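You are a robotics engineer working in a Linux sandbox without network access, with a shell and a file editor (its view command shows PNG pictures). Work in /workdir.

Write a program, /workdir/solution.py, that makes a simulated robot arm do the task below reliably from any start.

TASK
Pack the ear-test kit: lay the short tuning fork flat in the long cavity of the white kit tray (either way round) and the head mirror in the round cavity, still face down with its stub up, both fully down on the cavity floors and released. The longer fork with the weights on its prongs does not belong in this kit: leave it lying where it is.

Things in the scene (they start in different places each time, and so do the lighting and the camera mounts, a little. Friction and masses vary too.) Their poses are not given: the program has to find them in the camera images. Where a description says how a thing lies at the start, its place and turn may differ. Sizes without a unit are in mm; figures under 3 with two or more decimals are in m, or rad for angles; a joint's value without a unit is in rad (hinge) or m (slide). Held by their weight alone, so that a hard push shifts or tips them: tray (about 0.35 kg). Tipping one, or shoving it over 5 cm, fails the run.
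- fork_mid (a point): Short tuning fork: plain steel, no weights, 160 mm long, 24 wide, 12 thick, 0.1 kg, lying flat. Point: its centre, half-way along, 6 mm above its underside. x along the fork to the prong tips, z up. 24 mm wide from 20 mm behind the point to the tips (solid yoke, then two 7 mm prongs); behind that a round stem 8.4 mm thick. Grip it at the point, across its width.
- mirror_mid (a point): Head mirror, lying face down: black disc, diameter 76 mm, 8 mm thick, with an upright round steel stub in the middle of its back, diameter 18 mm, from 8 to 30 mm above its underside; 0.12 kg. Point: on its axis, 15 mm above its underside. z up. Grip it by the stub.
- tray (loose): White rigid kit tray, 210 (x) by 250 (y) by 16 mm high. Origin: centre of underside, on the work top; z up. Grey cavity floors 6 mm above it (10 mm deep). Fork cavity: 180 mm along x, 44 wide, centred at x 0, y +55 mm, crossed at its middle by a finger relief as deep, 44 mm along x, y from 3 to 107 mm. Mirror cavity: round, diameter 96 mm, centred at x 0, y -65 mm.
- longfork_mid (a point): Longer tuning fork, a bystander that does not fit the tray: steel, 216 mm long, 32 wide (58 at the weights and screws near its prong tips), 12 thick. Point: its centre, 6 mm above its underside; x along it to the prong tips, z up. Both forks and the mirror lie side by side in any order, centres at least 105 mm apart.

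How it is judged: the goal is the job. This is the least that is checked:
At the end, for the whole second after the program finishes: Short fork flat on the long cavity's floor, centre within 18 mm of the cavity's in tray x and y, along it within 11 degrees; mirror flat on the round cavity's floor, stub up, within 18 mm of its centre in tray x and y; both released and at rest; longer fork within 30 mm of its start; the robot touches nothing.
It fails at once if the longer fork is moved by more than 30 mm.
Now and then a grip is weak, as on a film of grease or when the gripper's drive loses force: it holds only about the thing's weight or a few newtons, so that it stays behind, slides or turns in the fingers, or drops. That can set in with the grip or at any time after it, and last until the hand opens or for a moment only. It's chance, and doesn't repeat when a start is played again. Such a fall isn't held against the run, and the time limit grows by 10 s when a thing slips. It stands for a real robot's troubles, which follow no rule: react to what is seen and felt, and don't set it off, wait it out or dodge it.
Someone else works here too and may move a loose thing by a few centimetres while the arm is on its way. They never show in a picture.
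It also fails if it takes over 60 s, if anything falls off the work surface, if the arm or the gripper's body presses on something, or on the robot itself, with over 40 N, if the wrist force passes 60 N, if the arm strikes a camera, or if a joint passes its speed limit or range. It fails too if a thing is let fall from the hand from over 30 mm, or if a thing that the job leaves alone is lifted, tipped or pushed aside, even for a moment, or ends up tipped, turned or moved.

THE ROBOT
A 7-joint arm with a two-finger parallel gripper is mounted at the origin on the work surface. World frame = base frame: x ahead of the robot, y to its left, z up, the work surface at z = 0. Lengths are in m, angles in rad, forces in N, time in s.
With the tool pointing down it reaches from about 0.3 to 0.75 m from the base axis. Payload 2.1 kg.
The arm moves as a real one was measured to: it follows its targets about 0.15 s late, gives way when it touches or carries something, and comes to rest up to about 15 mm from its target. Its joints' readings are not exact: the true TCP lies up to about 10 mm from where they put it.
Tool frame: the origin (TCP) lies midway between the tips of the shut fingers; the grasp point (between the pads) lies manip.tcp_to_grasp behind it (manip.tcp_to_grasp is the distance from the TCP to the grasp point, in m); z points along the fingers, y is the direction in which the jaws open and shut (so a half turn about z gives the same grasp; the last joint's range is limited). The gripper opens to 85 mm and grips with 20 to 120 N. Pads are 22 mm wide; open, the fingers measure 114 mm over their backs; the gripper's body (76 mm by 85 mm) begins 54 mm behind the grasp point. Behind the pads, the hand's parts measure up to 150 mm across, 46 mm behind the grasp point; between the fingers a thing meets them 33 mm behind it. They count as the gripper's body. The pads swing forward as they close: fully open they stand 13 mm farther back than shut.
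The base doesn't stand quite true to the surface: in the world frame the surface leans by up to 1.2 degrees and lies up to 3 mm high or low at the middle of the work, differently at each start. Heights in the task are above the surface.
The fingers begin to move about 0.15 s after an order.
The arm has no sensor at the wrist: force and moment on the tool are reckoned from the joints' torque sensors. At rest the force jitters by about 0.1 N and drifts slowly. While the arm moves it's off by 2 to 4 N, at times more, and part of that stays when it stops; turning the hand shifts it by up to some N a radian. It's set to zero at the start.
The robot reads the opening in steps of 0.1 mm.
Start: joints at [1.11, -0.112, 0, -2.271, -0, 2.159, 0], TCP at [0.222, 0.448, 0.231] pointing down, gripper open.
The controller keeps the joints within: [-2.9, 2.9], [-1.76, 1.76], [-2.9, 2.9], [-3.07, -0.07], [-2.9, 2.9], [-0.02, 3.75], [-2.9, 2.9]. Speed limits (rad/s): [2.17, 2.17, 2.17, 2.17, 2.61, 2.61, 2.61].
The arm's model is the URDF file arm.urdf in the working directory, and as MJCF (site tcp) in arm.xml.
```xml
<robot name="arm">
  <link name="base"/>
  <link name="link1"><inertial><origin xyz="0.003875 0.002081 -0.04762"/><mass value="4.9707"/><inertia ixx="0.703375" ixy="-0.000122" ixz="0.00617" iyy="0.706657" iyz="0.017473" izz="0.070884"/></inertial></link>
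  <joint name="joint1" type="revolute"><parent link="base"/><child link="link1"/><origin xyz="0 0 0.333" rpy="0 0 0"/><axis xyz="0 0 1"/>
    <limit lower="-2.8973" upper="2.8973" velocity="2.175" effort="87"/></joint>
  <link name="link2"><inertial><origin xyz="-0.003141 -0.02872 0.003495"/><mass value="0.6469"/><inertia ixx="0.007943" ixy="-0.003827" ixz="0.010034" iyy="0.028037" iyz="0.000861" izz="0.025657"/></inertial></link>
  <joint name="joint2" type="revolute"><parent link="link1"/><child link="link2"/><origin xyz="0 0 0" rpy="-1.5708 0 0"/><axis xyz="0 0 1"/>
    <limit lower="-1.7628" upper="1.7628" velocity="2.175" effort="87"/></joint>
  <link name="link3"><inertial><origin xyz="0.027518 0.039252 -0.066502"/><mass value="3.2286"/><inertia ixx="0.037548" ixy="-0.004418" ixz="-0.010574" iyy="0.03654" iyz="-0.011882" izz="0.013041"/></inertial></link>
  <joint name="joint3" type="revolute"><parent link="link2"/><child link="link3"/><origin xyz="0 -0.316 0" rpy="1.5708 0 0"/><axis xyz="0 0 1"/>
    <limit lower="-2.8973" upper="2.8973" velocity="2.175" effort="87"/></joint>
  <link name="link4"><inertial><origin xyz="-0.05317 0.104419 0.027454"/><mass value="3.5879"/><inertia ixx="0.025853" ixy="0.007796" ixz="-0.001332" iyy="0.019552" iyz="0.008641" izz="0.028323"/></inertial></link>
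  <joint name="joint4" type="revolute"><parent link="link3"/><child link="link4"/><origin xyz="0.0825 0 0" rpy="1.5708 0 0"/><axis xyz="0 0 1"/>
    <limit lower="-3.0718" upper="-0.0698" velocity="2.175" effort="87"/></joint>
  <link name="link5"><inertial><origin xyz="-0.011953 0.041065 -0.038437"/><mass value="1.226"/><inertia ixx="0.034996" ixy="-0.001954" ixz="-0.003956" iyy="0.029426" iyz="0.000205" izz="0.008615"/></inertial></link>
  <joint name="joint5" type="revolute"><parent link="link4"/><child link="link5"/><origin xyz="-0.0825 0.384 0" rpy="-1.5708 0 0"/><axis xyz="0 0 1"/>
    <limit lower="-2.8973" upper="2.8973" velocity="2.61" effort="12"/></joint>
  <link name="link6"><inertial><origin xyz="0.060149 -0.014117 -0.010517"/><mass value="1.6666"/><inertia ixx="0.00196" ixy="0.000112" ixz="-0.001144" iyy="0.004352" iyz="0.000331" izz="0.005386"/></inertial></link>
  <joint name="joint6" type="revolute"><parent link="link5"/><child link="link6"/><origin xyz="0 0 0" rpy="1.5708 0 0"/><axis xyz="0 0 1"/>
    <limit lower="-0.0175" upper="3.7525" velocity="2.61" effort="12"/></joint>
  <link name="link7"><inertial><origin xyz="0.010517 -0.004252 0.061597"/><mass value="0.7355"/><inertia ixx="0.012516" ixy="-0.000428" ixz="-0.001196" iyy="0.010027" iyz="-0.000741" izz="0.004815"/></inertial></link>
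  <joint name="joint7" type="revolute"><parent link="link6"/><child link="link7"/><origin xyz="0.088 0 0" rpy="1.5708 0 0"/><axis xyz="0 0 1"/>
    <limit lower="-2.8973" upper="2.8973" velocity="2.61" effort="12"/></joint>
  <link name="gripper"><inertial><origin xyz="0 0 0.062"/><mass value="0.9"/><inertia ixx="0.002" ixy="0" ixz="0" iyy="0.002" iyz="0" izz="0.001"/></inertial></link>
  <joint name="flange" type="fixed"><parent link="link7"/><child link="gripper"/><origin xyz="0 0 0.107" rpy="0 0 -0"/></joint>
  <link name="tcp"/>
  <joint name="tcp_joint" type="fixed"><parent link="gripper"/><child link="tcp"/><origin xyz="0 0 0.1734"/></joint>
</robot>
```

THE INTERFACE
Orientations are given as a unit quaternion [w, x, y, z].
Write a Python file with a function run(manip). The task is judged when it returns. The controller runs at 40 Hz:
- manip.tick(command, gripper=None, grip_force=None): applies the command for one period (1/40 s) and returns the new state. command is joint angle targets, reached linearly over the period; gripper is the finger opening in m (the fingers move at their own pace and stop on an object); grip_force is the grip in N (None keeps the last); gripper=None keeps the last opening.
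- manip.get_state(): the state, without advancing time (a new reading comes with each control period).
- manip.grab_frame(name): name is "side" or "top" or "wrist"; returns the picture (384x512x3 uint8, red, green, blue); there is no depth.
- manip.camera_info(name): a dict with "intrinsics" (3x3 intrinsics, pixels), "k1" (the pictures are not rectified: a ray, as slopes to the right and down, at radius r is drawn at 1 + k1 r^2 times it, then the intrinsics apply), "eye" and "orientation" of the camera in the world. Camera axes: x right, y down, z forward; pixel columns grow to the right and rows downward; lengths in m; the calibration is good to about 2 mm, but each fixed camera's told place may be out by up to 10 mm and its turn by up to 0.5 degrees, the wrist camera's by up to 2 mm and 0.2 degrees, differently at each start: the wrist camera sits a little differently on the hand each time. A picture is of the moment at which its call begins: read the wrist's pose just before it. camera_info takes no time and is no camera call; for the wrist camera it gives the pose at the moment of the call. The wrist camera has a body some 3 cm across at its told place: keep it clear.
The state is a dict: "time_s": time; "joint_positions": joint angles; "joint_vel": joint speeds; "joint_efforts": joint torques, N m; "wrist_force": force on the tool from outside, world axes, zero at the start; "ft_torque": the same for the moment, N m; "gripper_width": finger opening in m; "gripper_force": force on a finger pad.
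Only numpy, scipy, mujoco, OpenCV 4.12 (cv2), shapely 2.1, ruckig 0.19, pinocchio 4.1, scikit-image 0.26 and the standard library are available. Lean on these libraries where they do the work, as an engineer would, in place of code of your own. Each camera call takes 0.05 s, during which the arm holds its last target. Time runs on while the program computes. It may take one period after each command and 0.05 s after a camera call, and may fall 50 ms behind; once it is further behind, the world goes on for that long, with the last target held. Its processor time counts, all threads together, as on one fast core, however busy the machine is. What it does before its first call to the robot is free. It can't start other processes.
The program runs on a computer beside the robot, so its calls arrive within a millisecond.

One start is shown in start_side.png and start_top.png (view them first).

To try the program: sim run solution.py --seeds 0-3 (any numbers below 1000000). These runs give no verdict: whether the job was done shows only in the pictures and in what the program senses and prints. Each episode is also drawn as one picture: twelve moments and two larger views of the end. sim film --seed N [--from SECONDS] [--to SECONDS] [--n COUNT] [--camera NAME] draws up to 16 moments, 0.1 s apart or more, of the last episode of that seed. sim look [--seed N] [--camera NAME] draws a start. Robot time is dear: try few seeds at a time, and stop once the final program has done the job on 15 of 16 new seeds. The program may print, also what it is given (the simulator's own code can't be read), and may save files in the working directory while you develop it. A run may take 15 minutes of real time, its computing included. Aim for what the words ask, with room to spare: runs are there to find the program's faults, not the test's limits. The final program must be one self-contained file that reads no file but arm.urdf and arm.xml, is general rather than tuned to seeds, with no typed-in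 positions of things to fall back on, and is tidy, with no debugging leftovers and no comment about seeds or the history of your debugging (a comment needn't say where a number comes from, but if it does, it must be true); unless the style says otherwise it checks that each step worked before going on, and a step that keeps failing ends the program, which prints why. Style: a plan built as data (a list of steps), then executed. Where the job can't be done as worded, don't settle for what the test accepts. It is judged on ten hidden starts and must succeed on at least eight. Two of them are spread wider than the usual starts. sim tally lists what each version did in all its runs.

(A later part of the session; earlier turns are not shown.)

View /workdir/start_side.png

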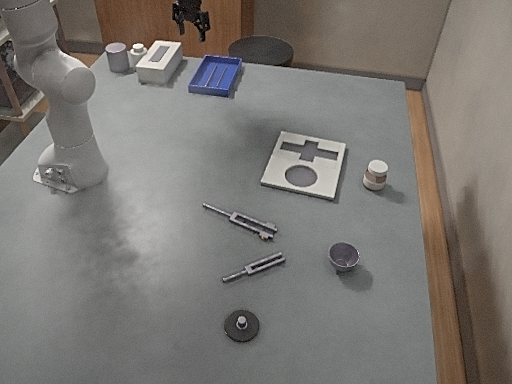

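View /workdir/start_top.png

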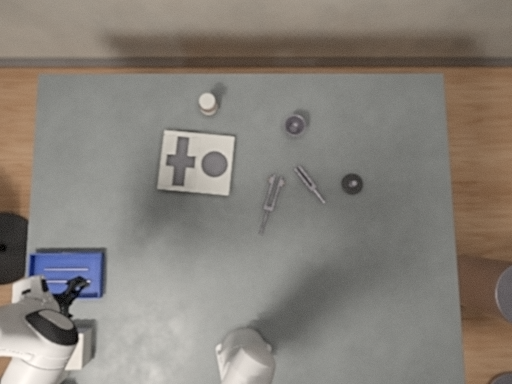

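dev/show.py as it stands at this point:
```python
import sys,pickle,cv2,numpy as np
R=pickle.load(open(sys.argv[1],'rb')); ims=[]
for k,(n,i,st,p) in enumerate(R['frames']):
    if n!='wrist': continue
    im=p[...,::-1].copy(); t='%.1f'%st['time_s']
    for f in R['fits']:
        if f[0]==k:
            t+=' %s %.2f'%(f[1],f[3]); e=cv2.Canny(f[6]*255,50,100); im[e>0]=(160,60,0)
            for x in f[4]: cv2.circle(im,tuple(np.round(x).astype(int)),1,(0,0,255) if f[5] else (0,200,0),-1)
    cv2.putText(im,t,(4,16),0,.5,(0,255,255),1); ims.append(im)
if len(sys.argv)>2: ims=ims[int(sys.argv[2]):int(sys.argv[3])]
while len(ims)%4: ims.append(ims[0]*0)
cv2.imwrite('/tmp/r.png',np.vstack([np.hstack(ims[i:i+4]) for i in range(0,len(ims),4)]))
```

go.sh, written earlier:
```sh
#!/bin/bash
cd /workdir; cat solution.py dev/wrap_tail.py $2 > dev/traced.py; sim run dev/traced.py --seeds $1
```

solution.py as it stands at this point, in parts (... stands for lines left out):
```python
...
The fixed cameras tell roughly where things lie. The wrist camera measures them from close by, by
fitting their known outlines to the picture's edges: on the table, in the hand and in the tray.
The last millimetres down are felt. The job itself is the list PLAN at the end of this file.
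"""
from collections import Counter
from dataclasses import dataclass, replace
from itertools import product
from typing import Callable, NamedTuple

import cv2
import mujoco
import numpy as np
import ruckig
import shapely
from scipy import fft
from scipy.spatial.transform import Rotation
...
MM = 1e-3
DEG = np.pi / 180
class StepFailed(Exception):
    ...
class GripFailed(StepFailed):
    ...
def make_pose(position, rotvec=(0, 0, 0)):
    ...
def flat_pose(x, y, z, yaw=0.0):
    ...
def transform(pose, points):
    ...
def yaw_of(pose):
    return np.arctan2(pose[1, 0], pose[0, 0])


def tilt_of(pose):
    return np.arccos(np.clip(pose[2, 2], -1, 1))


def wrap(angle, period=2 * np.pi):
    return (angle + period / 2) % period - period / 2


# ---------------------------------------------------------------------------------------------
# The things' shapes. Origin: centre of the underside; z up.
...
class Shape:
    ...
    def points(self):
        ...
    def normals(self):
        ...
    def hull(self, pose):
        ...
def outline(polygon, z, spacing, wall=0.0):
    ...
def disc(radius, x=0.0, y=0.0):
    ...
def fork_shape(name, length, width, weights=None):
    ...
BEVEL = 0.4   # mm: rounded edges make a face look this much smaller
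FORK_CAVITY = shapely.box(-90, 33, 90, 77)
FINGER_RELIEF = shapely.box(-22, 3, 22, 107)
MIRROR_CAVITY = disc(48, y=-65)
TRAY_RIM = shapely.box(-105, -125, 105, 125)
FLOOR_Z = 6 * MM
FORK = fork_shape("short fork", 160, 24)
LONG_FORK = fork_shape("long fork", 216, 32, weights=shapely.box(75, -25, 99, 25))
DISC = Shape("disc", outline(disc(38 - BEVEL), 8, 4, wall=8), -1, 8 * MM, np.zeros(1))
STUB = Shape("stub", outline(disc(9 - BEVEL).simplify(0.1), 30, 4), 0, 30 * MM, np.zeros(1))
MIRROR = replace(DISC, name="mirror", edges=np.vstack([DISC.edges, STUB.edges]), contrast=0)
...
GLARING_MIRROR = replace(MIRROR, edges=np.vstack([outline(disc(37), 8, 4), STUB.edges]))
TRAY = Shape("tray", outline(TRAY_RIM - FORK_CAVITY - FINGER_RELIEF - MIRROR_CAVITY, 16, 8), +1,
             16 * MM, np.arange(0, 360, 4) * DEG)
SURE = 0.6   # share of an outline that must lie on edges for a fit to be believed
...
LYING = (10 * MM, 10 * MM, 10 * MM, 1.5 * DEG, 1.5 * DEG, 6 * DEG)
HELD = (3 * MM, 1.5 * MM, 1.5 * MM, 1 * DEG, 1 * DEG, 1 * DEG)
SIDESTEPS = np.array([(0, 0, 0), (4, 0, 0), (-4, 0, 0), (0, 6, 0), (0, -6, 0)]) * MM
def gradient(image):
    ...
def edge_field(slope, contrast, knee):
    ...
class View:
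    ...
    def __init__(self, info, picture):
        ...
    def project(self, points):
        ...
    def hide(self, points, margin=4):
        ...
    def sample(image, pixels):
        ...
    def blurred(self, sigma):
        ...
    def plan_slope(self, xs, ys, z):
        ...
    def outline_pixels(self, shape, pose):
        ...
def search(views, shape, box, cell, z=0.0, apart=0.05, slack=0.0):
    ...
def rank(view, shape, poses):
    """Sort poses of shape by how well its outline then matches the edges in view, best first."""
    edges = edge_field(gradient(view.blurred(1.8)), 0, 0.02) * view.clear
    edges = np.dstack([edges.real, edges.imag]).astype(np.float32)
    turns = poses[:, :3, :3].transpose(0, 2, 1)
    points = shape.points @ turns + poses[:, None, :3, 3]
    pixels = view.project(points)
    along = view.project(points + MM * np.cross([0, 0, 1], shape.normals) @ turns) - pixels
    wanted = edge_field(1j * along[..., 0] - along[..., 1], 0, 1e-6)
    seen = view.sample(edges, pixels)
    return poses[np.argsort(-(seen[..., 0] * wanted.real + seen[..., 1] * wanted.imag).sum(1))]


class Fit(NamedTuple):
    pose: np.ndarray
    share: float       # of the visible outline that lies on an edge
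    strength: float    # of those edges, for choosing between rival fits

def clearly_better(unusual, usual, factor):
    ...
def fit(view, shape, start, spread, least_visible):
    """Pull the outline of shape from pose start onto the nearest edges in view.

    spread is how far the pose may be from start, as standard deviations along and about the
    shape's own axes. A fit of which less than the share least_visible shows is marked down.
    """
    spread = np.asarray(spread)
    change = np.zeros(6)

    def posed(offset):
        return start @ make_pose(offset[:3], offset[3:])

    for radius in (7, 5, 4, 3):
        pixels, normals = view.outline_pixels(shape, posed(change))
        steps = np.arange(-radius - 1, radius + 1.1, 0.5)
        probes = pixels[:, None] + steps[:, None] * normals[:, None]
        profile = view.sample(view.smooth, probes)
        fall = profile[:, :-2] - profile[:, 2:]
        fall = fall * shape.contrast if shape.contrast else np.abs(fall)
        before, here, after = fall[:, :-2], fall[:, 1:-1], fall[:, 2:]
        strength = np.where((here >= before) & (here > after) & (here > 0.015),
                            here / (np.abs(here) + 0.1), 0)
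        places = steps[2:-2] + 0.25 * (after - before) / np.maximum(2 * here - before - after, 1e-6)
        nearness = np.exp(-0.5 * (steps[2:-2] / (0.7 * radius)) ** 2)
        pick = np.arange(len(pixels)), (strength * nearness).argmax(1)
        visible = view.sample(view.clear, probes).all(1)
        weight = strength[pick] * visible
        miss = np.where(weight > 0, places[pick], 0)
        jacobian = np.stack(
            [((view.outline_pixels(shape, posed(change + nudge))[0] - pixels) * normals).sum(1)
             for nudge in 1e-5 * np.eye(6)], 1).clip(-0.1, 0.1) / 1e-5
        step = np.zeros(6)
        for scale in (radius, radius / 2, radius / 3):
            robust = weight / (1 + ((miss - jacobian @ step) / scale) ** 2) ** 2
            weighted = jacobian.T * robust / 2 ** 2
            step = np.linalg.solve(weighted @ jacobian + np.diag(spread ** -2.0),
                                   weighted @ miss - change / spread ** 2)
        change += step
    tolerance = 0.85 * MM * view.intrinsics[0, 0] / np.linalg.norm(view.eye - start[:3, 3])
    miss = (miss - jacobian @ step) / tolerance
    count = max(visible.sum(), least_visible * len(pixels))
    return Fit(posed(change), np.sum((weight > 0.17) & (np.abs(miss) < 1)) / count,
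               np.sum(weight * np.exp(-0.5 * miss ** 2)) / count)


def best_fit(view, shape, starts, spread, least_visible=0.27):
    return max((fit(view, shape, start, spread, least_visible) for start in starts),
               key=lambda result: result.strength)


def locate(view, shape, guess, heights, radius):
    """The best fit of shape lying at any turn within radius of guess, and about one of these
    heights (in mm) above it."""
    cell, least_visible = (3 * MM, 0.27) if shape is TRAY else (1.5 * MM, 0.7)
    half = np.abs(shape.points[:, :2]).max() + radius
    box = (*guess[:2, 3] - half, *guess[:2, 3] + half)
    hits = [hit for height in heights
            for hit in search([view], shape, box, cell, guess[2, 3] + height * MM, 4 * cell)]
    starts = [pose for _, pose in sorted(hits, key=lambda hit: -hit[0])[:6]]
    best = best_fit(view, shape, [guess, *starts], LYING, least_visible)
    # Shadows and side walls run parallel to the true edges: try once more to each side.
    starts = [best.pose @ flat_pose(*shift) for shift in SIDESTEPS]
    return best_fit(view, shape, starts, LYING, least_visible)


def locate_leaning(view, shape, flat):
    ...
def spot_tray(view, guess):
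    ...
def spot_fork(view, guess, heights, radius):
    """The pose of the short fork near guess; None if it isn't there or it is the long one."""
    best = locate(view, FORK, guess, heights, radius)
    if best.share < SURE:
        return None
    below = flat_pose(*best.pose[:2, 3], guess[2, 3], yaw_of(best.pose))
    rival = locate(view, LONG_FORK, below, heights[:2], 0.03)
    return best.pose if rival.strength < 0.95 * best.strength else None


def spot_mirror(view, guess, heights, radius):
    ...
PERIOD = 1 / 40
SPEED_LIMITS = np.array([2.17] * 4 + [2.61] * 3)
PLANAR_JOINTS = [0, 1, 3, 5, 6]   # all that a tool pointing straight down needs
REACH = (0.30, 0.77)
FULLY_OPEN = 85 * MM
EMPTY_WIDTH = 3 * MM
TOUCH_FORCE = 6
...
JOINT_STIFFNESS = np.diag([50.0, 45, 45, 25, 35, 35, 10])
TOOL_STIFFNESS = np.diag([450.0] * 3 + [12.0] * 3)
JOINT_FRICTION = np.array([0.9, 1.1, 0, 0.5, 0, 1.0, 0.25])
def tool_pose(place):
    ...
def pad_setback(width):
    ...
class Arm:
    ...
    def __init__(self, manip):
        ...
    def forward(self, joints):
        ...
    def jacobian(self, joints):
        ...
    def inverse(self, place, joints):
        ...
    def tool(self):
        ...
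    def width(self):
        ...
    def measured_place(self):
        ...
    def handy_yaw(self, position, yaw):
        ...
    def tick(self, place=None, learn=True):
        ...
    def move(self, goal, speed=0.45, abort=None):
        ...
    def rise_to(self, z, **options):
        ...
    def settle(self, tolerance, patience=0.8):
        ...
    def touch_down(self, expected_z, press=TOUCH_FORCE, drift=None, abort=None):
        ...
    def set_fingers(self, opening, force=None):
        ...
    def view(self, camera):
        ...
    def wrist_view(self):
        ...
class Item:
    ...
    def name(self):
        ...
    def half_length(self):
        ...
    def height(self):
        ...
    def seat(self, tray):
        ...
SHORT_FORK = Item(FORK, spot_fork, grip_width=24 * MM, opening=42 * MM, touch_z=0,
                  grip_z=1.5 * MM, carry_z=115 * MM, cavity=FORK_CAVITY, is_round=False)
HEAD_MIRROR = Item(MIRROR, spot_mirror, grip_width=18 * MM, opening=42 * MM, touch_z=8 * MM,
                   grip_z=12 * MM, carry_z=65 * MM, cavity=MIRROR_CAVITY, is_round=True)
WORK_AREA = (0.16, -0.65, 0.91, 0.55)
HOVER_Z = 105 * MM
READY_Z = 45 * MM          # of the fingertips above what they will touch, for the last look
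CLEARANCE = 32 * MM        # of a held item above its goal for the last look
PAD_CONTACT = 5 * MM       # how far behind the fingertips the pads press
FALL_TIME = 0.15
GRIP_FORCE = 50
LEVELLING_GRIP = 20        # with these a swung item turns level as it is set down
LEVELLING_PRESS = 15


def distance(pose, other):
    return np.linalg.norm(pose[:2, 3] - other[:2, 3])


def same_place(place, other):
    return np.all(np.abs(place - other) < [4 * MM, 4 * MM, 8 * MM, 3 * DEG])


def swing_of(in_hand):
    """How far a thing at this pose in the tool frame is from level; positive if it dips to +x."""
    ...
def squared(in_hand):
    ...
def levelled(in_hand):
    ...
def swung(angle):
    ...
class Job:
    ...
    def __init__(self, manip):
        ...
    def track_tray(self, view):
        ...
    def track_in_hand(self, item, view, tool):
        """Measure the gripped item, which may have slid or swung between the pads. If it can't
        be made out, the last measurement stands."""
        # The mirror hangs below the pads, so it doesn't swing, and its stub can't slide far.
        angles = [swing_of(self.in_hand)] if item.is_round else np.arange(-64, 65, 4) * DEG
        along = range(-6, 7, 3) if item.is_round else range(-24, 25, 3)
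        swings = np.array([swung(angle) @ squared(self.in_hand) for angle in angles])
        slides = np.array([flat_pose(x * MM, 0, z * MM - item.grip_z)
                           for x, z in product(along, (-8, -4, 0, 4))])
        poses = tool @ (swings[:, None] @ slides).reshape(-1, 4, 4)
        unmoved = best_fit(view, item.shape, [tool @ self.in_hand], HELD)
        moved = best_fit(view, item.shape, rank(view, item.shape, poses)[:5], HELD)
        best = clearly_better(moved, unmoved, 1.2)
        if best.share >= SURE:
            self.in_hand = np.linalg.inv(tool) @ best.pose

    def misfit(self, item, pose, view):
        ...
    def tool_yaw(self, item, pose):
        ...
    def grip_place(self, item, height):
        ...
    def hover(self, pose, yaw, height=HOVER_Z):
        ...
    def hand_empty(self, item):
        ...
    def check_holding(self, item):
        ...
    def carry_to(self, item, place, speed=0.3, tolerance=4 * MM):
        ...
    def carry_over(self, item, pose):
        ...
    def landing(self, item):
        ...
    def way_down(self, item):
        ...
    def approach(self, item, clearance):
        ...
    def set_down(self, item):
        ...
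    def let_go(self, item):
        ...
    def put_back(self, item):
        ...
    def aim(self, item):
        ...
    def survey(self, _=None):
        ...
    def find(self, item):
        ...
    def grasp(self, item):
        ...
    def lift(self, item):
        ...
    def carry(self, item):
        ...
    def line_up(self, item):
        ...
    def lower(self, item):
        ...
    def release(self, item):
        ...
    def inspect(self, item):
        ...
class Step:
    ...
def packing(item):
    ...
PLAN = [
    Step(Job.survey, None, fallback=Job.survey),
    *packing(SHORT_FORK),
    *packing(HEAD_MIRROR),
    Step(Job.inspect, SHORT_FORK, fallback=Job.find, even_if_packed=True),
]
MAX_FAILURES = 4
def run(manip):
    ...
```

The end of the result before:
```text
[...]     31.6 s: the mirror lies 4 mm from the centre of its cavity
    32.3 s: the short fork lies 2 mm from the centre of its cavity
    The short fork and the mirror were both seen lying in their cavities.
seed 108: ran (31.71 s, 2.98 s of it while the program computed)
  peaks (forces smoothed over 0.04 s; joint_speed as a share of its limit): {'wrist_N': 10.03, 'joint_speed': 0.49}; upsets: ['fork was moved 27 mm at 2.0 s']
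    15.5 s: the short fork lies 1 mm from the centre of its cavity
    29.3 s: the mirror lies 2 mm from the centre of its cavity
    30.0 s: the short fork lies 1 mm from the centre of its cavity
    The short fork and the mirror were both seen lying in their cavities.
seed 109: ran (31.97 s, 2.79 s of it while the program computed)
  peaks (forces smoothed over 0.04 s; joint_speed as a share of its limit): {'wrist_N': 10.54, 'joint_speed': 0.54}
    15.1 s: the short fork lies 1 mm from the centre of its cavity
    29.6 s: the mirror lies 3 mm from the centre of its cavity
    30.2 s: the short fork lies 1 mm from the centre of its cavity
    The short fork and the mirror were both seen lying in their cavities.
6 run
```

```bash
cd /workdir; cat > dev/hook_once.py <<'E'

MAX_FAILURES=1
E
dev/go.sh 104 dev/hook_once.py; python dev/show.py $(ls data/run_* | tail -1)
```

View /tmp/r.png

```text
seed 104: ran (10.37 s, 1.97 s of it while the program computed)
  peaks (forces smoothed over 0.04 s; joint_speed as a share of its limit): {'wrist_N': 2.76, 'joint_speed': 0.47}
  printed:
       3.1 seen short fork q=0.91 s=0.52 [ 647.7 -135.8    2.8] yaw -39.0 tilt 0.6 
       4.5 seen short fork q=0.87 s=0.58 [ 646.3 -138.1    1.7] yaw -38.7 tilt 1.3 
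       5.6 seen short fork q=0.87 s=0.50 [ 694.1 -173.4    1.4] yaw 141.7 tilt 0.3 
       6.7 seen short fork q=0.94 s=0.60 [ 645.6 -138.2   -0.9] yaw -38.4 tilt 0.3 
       7.9 seen short fork q=0.87 s=0.50 [ 694.3 -173.5    2.1] yaw 141.7 tilt 0.9 
       8.9 seen short fork q=1.00 s=0.62 [ 645.5 -138.1   -1. ] yaw -38.4 tilt 0.4 
    8.8 s: grasp failed: the short fork does not keep still
    Giving up: grasp has failed 1 times.
    saved data/run_1799221263.pkl end 9.1
seed 104 drawn, picture: /workdir/pics/film_45_104.png
1 run
```

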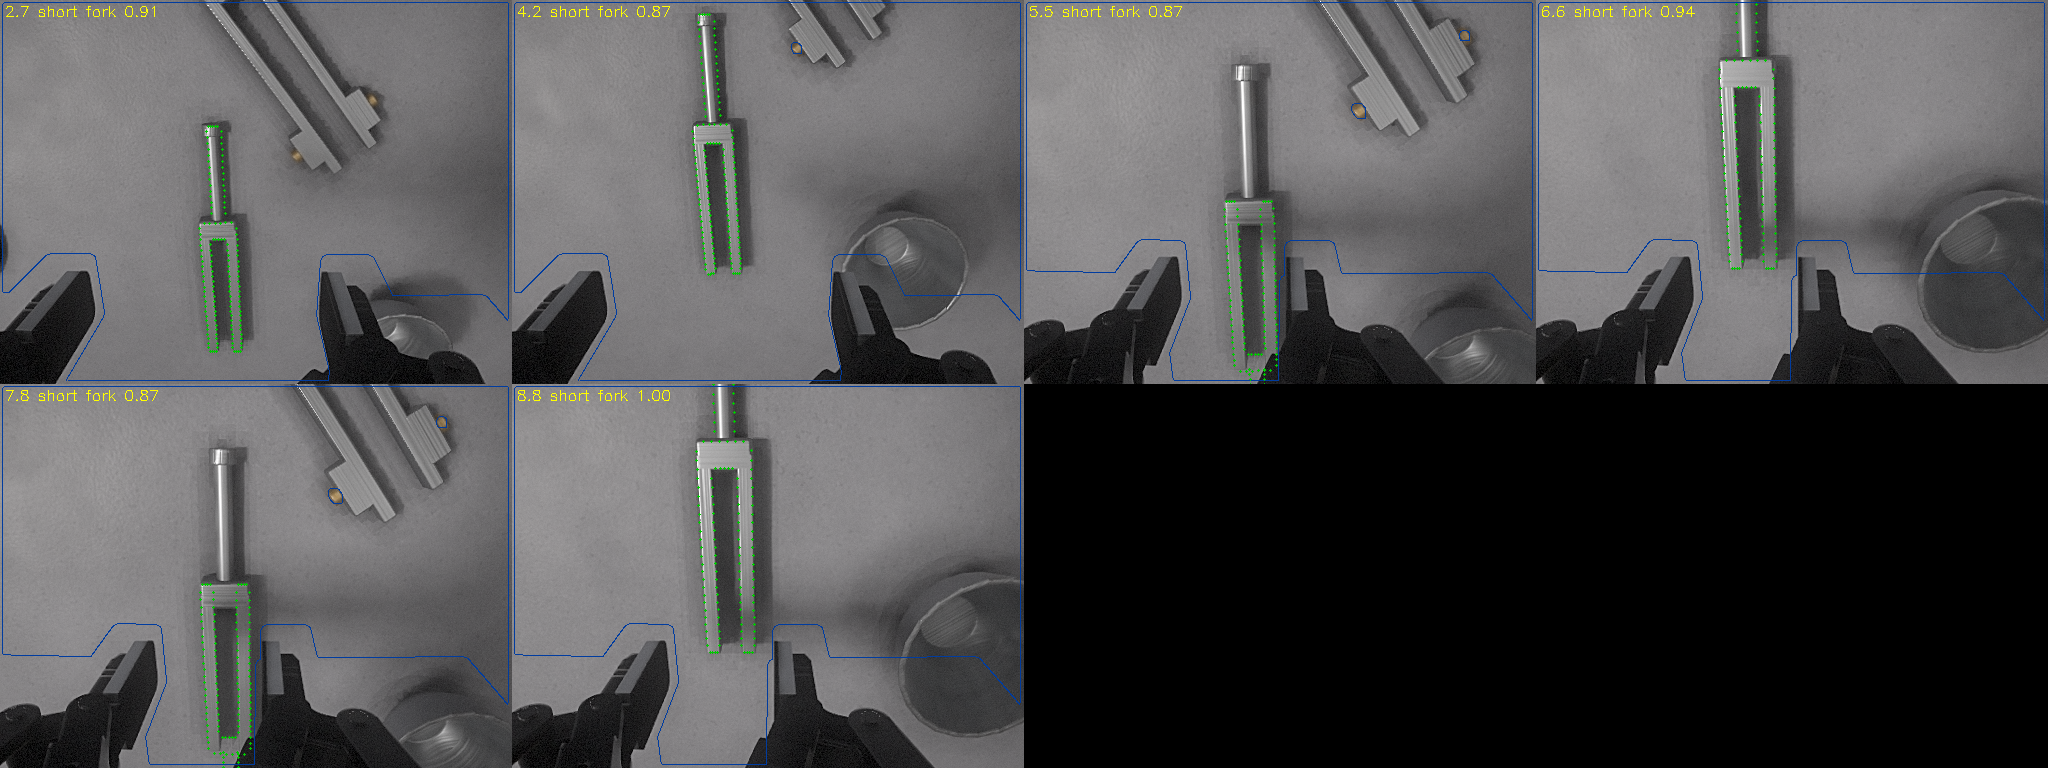

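```bash
cd /workdir; python - <<'E'
s=open('solution.py').read()
def rep(a,b):
    global s
    assert s.count(a)==1,(s.count(a),a)
    s=s.replace(a,b)
rep('''    strength: float    # of those edges, for choosing between rival fits
''','''    strength: float    # of those edges, averaged over the visible outline
    evidence: float    # the same over the whole outline: a fit gains nothing by being hidden
''')
rep('''    return Fit(posed(change), np.sum((weight > 0.17) & (np.abs(miss) < 1)) / count,
               np.sum(weight * np.exp(-0.5 * miss ** 2)) / count)
''','''    support = np.sum(weight * np.exp(-0.5 * miss ** 2))
    return Fit(posed(change), np.sum((weight > 0.17) & (np.abs(miss) < 1)) / count,
               support / count, support / len(pixels))
''')
rep('''def best_fit(view, shape, starts, spread, least_visible=0.27):
    return max((fit(view, shape, start, spread, least_visible) for start in starts),
               key=lambda result: result.strength)
''','''def best_fit(view, shape, starts, spread, least_visible=0.27, by="evidence"):
    return max((fit(view, shape, start, spread, least_visible) for start in starts),
               key=attrgetter(by))
''')
rep('from typing import','from operator import attrgetter\nfrom typing import')
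rep('rank(view, item.shape, poses)[:5], HELD)','rank(view, item.shape, poses)[:5], HELD, by="strength")')
rep('''    return best.pose if rival.strength < 0.95 * best.strength else None
''','''    is_long = distance(rival.pose, best.pose) < 50 * MM and rival.strength > 0.95 * best.strength
    return None if is_long else best.pose
''')
rep('''    starts = [pose for _, pose in sorted(hits, key=lambda hit: -hit[0])[:6]]
''','''    hits = [hit for hit in hits if distance(hit[1], guess) < radius]
    starts = [pose for _, pose in sorted(hits, key=lambda hit: -hit[0])[:6]]
''')
rep('''def distance(pose, other):
    return np.linalg.norm(pose[:2, 3] - other[:2, 3])


''','')
rep('''def wrap(angle''','''def distance(pose, other):
    return np.linalg.norm(pose[:2, 3] - other[:2, 3])


def wrap(angle''')
rep('''heights[:2], 0.03)
    is_long = distance(rival.pose, best.pose) < 50 * MM and rival.strength > 0.95 * best.strength
    return None if is_long else best.pose
''','''heights[:2], 0.045)
    return best.pose if rival.strength < 0.95 * best.strength else None
''')
open('solution.py','w').write(s)
E
cat > dev/replay3.py <<'E'
import sys,pickle,glob,time; sys.path.insert(0,'.')
import solution as S; from solution import *
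from multiprocessing import Pool
np.set_printoptions(suppress=True,precision=1)
class M:
    def get_state(s): return s.f[2]
    def camera_info(s,n): return s.f[1]
    def grab_frame(s,n): return s.f[3]
lo=S.locate; B=[]
def l2(*a): r=lo(*a); B.append(r); return r
S.locate=l2
def one(fn):
    R=pickle.load(open(fn,'rb')); m=M(); out=[]; rng=np.random.default_rng(1)
    if not R['frames']: return out
    m.f=R['frames'][0]; J=Job(m); done=set()
    for k,name,pose,q,px,held,_ in R['fits']:
        if name!='short fork' or held or k in done: continue
        done.add(k); m.f=R['frames'][k]; v,tool=J.arm.wrist_view(); B.clear()
        g=flat_pose(*pose[:2,3]+rng.normal(size=2)*.012,pose[2,3] if pose[2,3]<.022 else 0,yaw_of(pose)+.1)
        p=spot_fork(v,g,(0,-8,8,16),.09); b=B[0]
        fl=best_fit(v,FORK,[b.pose@flat_pose(x,y,0,np.pi) for x in (.056,.06,.064,.07) for y in (-.001,.001)],LYING,.7)
        out.append('%s %5.1f h%3.0f %s d=%s q%.2f s%.2f flip %.2f rival %.2f'%(fn[-8:-4],m.f[2]['time_s'],tool[2,3]*1e3,'ok  ' if p is not None else 'NONE',(b.pose[:3,3]-pose[:3,3])*1e3,b.share,b.strength,fl.evidence/b.evidence,B[-1].strength/b.strength))
    return out
with Pool(4) as P:
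    for o in P.map(one,sorted(glob.glob('data/run_*'))): print(*o,sep='\n') if o else None
E
python dev/replay3.py
```

```text
9710   3.0 h104 ok   d=[-0.4 -2.1 -4.5] q0.91 s0.61 flip 0.79 rival 0.58
9710   4.4 h 48 ok   d=[-0.1  0.7  1. ] q0.95 s0.61 flip 0.79 rival 0.62
9710  17.3 h138 ok   d=[-0.9 -0.2  2.7] q0.94 s0.62 flip 0.80 rival 0.68
9710  47.3 h138 ok   d=[-0.9  0.   1.6] q0.93 s0.64 flip 0.82 rival 0.66
0028   3.4 h103 ok   d=[-0.2 -0.2  1.2] q0.97 s0.66 flip 0.74 rival 0.56
0028   4.6 h 44 ok   d=[-0.2 -0.1  0.6] q1.00 s0.63 flip 0.76 rival 0.59
0028  16.7 h133 ok   d=[-0.1 -0.   0.3] q0.92 s0.71 flip 0.78 rival 0.62
0028  30.6 h131 ok   d=[-0.7 -0.2  1.8] q0.90 s0.69 flip 0.78 rival 0.69
0030   2.8 h103 ok   d=[ 3.9  1.8 -5.5] q0.91 s0.60 flip 0.81 rival 0.52
0030   4.2 h 50 ok   d=[ 3.3  2.4 -2.8] q0.92 s0.58 flip 0.77 rival 0.56
0030  16.5 h131 ok   d=[ 0.1 -0.6 -0.1] q0.81 s0.49 flip 0.89 rival 0.83
0030  32.3 h130 ok   d=[-0.5  6.5 -2.3] q0.89 s0.56 flip 0.87 rival 0.72
0031   2.6 h100 ok   d=[-0.   0.1 -0.2] q0.88 s0.65 flip 0.78 rival 0.57
0031   4.0 h 44 ok   d=[-0.1 -0.   0.8] q0.97 s0.64 flip 0.79 rival 0.64
0031  15.5 h136 ok   d=[-0.5 -0.2  1.3] q0.82 s0.62 flip 0.80 rival 0.44
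0031  30.1 h133 ok   d=[-0.4 -0.2  1.3] q0.83 s0.63 flip 0.78 rival 0.67
0361   2.5 h100 ok   d=[-0.  -0.   0.1] q0.87 s0.64 flip 0.79 rival 0.58
0361   4.1 h 44 ok   d=[-0.  -0.1  0.2] q0.92 s0.63 flip 0.79 rival 0.66
0361  16.2 h106 ok   d=[ 0.  0. -0.] q0.87 s0.65 flip 0.79 rival 0.59
0361  18.0 h 40 ok   d=[ 0.  -0.1  0.1] q0.92 s0.64 flip 0.78 rival 0.68
0361  37.0 h136 ok   d=[ 0.1  0.  -0.2] q0.82 s0.62 flip 0.80 rival 0.52
0365   2.7 h103 ok   d=[-1.2 -1.   0.3] q0.91 s0.60 flip 0.81 rival 0.53
0365   4.3 h 45 ok   d=[-0.1 -0.1 -0.5] q0.92 s0.58 flip 0.77 rival 0.57
0365  16.2 h107 ok   d=[-0.1  0.3  1.9] q0.83 s0.56 flip 0.85 rival 0.55
0365  18.1 h 41 ok   d=[-0.  0.  0.] q0.94 s0.59 flip 0.77 rival 0.54
0365  44.0 h131 ok   d=[-0.3  0.5 -4.3] q0.86 s0.53 flip 0.81 rival 0.76
0482   2.5 h100 ok   d=[-0.1  0.   0.3] q0.91 s0.52 flip 0.78 rival 0.44
0482   4.1 h 48 ok   d=[ 0.2 -0.5  4.3] q0.85 s0.45 flip 0.85 rival 0.75
0482   8.5 h105 ok   d=[-1.3 -1.6  4.3] q0.79 s0.46 flip 0.87 rival 0.72
0482  10.4 h 41 ok   d=[0.1 0.1 0.4] q0.94 s0.50 flip 0.76 rival 0.65
0482  21.7 h130 ok   d=[-0.2 -0.   0.4] q0.80 s0.50 flip 0.88 rival 0.52
0482  23.1 h122 ok   d=[-0.  0.  0.] q0.96 s0.59 flip 0.77 rival 0.64
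0482  24.8 h 64 ok   d=[-0.   0.1  0.1] q0.94 s0.55 flip 0.78 rival 0.73
0482  35.6 h129 ok   d=[ 0.4  0.8 -4.9] q0.80 s0.52 flip 0.88 rival 0.71
0482  62.5 h131 ok   d=[0.  0.2 0. ] q0.81 s0.51 flip 0.86 rival 0.68
0528   3.0 h103 ok   d=[ 0.1 -0.1 -0.2] q0.87 s0.54 flip 0.81 rival 0.60
0528   4.6 h 41 ok   d=[-0.  -0.  -0.1] q0.97 s0.55 flip 0.78 rival 0.69
0528  14.6 h102 ok   d=[-0.2 -0.1  0.8] q0.93 s0.56 flip 0.80 rival 0.67
0528  16.1 h 66 ok   d=[-0. -0.  0.] q0.90 s0.51 flip 0.75 rival 0.79
0528  27.5 h134 ok   d=[-0.2 -0.1  0.4] q0.81 s0.56 flip 0.85 rival 0.62
0861   3.0 h103 ok   d=[ 0.1 -0.1 -0.5] q0.87 s0.54 flip 0.82 rival 0.60
0861   4.6 h 41 ok   d=[-0. -0. -0.] q0.98 s0.55 flip 0.79 rival 0.68
0861  14.2 h102 ok   d=[-0.  -0.   0.2] q0.97 s0.58 flip 0.77 rival 0.63
0861  15.7 h 67 ok   d=[-0.  0.  0.] q0.89 s0.51 flip 0.76 rival 0.79
0861  26.7 h136 ok   d=[-0.1 -0.   0.4] q0.96 s0.63 flip 0.76 rival 0.67
0861  50.3 h133 ok   d=[-0.1 -0.   0.3] q0.95 s0.64 flip 0.73 rival 0.62
0908   2.7 h101 NONE d=[-0.   0.   0.1] q0.78 s0.50 flip 0.83 rival 1.10
0908   4.3 h106 ok   d=[ 1.2  0.8 -3.7] q0.91 s0.62 flip 0.81 rival 0.55
0908   5.9 h 46 ok   d=[-0. -0.  0.] q0.97 s0.63 flip 0.77 rival 0.57
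0908  17.9 h137 ok   d=[-0.1 -0.  -0. ] q0.86 s0.60 flip 0.79 rival 0.69
0935   2.8 h103 ok   d=[-0.  -0.1 -0.3] q0.81 s0.60 flip 0.85 rival 0.72
0935   4.3 h 47 ok   d=[ 0. -0. -0.] q0.93 s0.57 flip 0.79 rival 0.65
0935  15.6 h131 ok   d=[ 0.1  0.  -0.3] q0.82 s0.60 flip 0.85 rival 0.64
0935  29.4 h130 ok   d=[-0.2 -0.   0.5] q0.80 s0.59 flip 0.85 rival 0.61
0947   2.7 h100 ok   d=[ 0.1  0.  -0.1] q0.86 s0.63 flip 0.81 rival 0.54
0947   4.2 h 39 ok   d=[ 0.   0.  -0.2] q0.89 s0.59 flip 0.79 rival 0.63
0947  16.3 h135 ok   d=[-0.1  0.   0.4] q0.84 s0.63 flip 0.85 rival 0.65
1080   2.7 h100 ok   d=[ 0.   0.  -0.1] q0.86 s0.63 flip 0.80 rival 0.54
1080   4.1 h 39 ok   d=[ 0.   0.  -0.2] q0.89 s0.60 flip 0.79 rival 0.61
1080  16.0 h135 ok   d=[ 0.  0. -0.] q0.86 s0.64 flip 0.85 rival 0.64
1080  38.1 h131 ok   d=[-0.1  0.   0.3] q0.86 s0.64 flip 0.83 rival 0.62
1122   2.7 h101 NONE d=[-0.   0.   0.1] q0.78 s0.50 flip 0.83 rival 1.10
1122   4.3 h106 ok   d=[ 1.2  0.8 -3.7] q0.91 s0.62 flip 0.81 rival 0.55
1122   5.7 h 46 ok   d=[-0.1 -0.1  0.2] q0.93 s0.62 flip 0.76 rival 0.58
1122  18.3 h137 ok   d=[-0.  -0.1  0. ] q0.87 s0.58 flip 0.82 rival 0.54
1122  35.7 h133 ok   d=[ 0.1  0.  -0.1] q0.86 s0.60 flip 0.80 rival 0.56
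1263   2.7 h103 ok   d=[0. 0. 0.] q0.92 s0.52 flip 0.81 rival 0.55
1263   4.2 h104 ok   d=[ 0.  -0.  -0.1] q0.87 s0.58 flip 0.82 rival 0.61
1263   5.5 h 47 ok   d=[-47.5  37.9   1.1] q0.83 s0.47 flip 0.85 rival 0.79
1263   6.6 h 46 ok   d=[-0. -0.  0.] q0.94 s0.60 flip 0.90 rival 0.66
1263   7.8 h 48 ok   d=[-47.9  37.8   0.1] q0.86 s0.48 flip 0.84 rival 0.84
1263   8.8 h 44 ok   d=[0.1 0.  0.5] q1.00 s0.61 flip 0.90 rival 0.62
```

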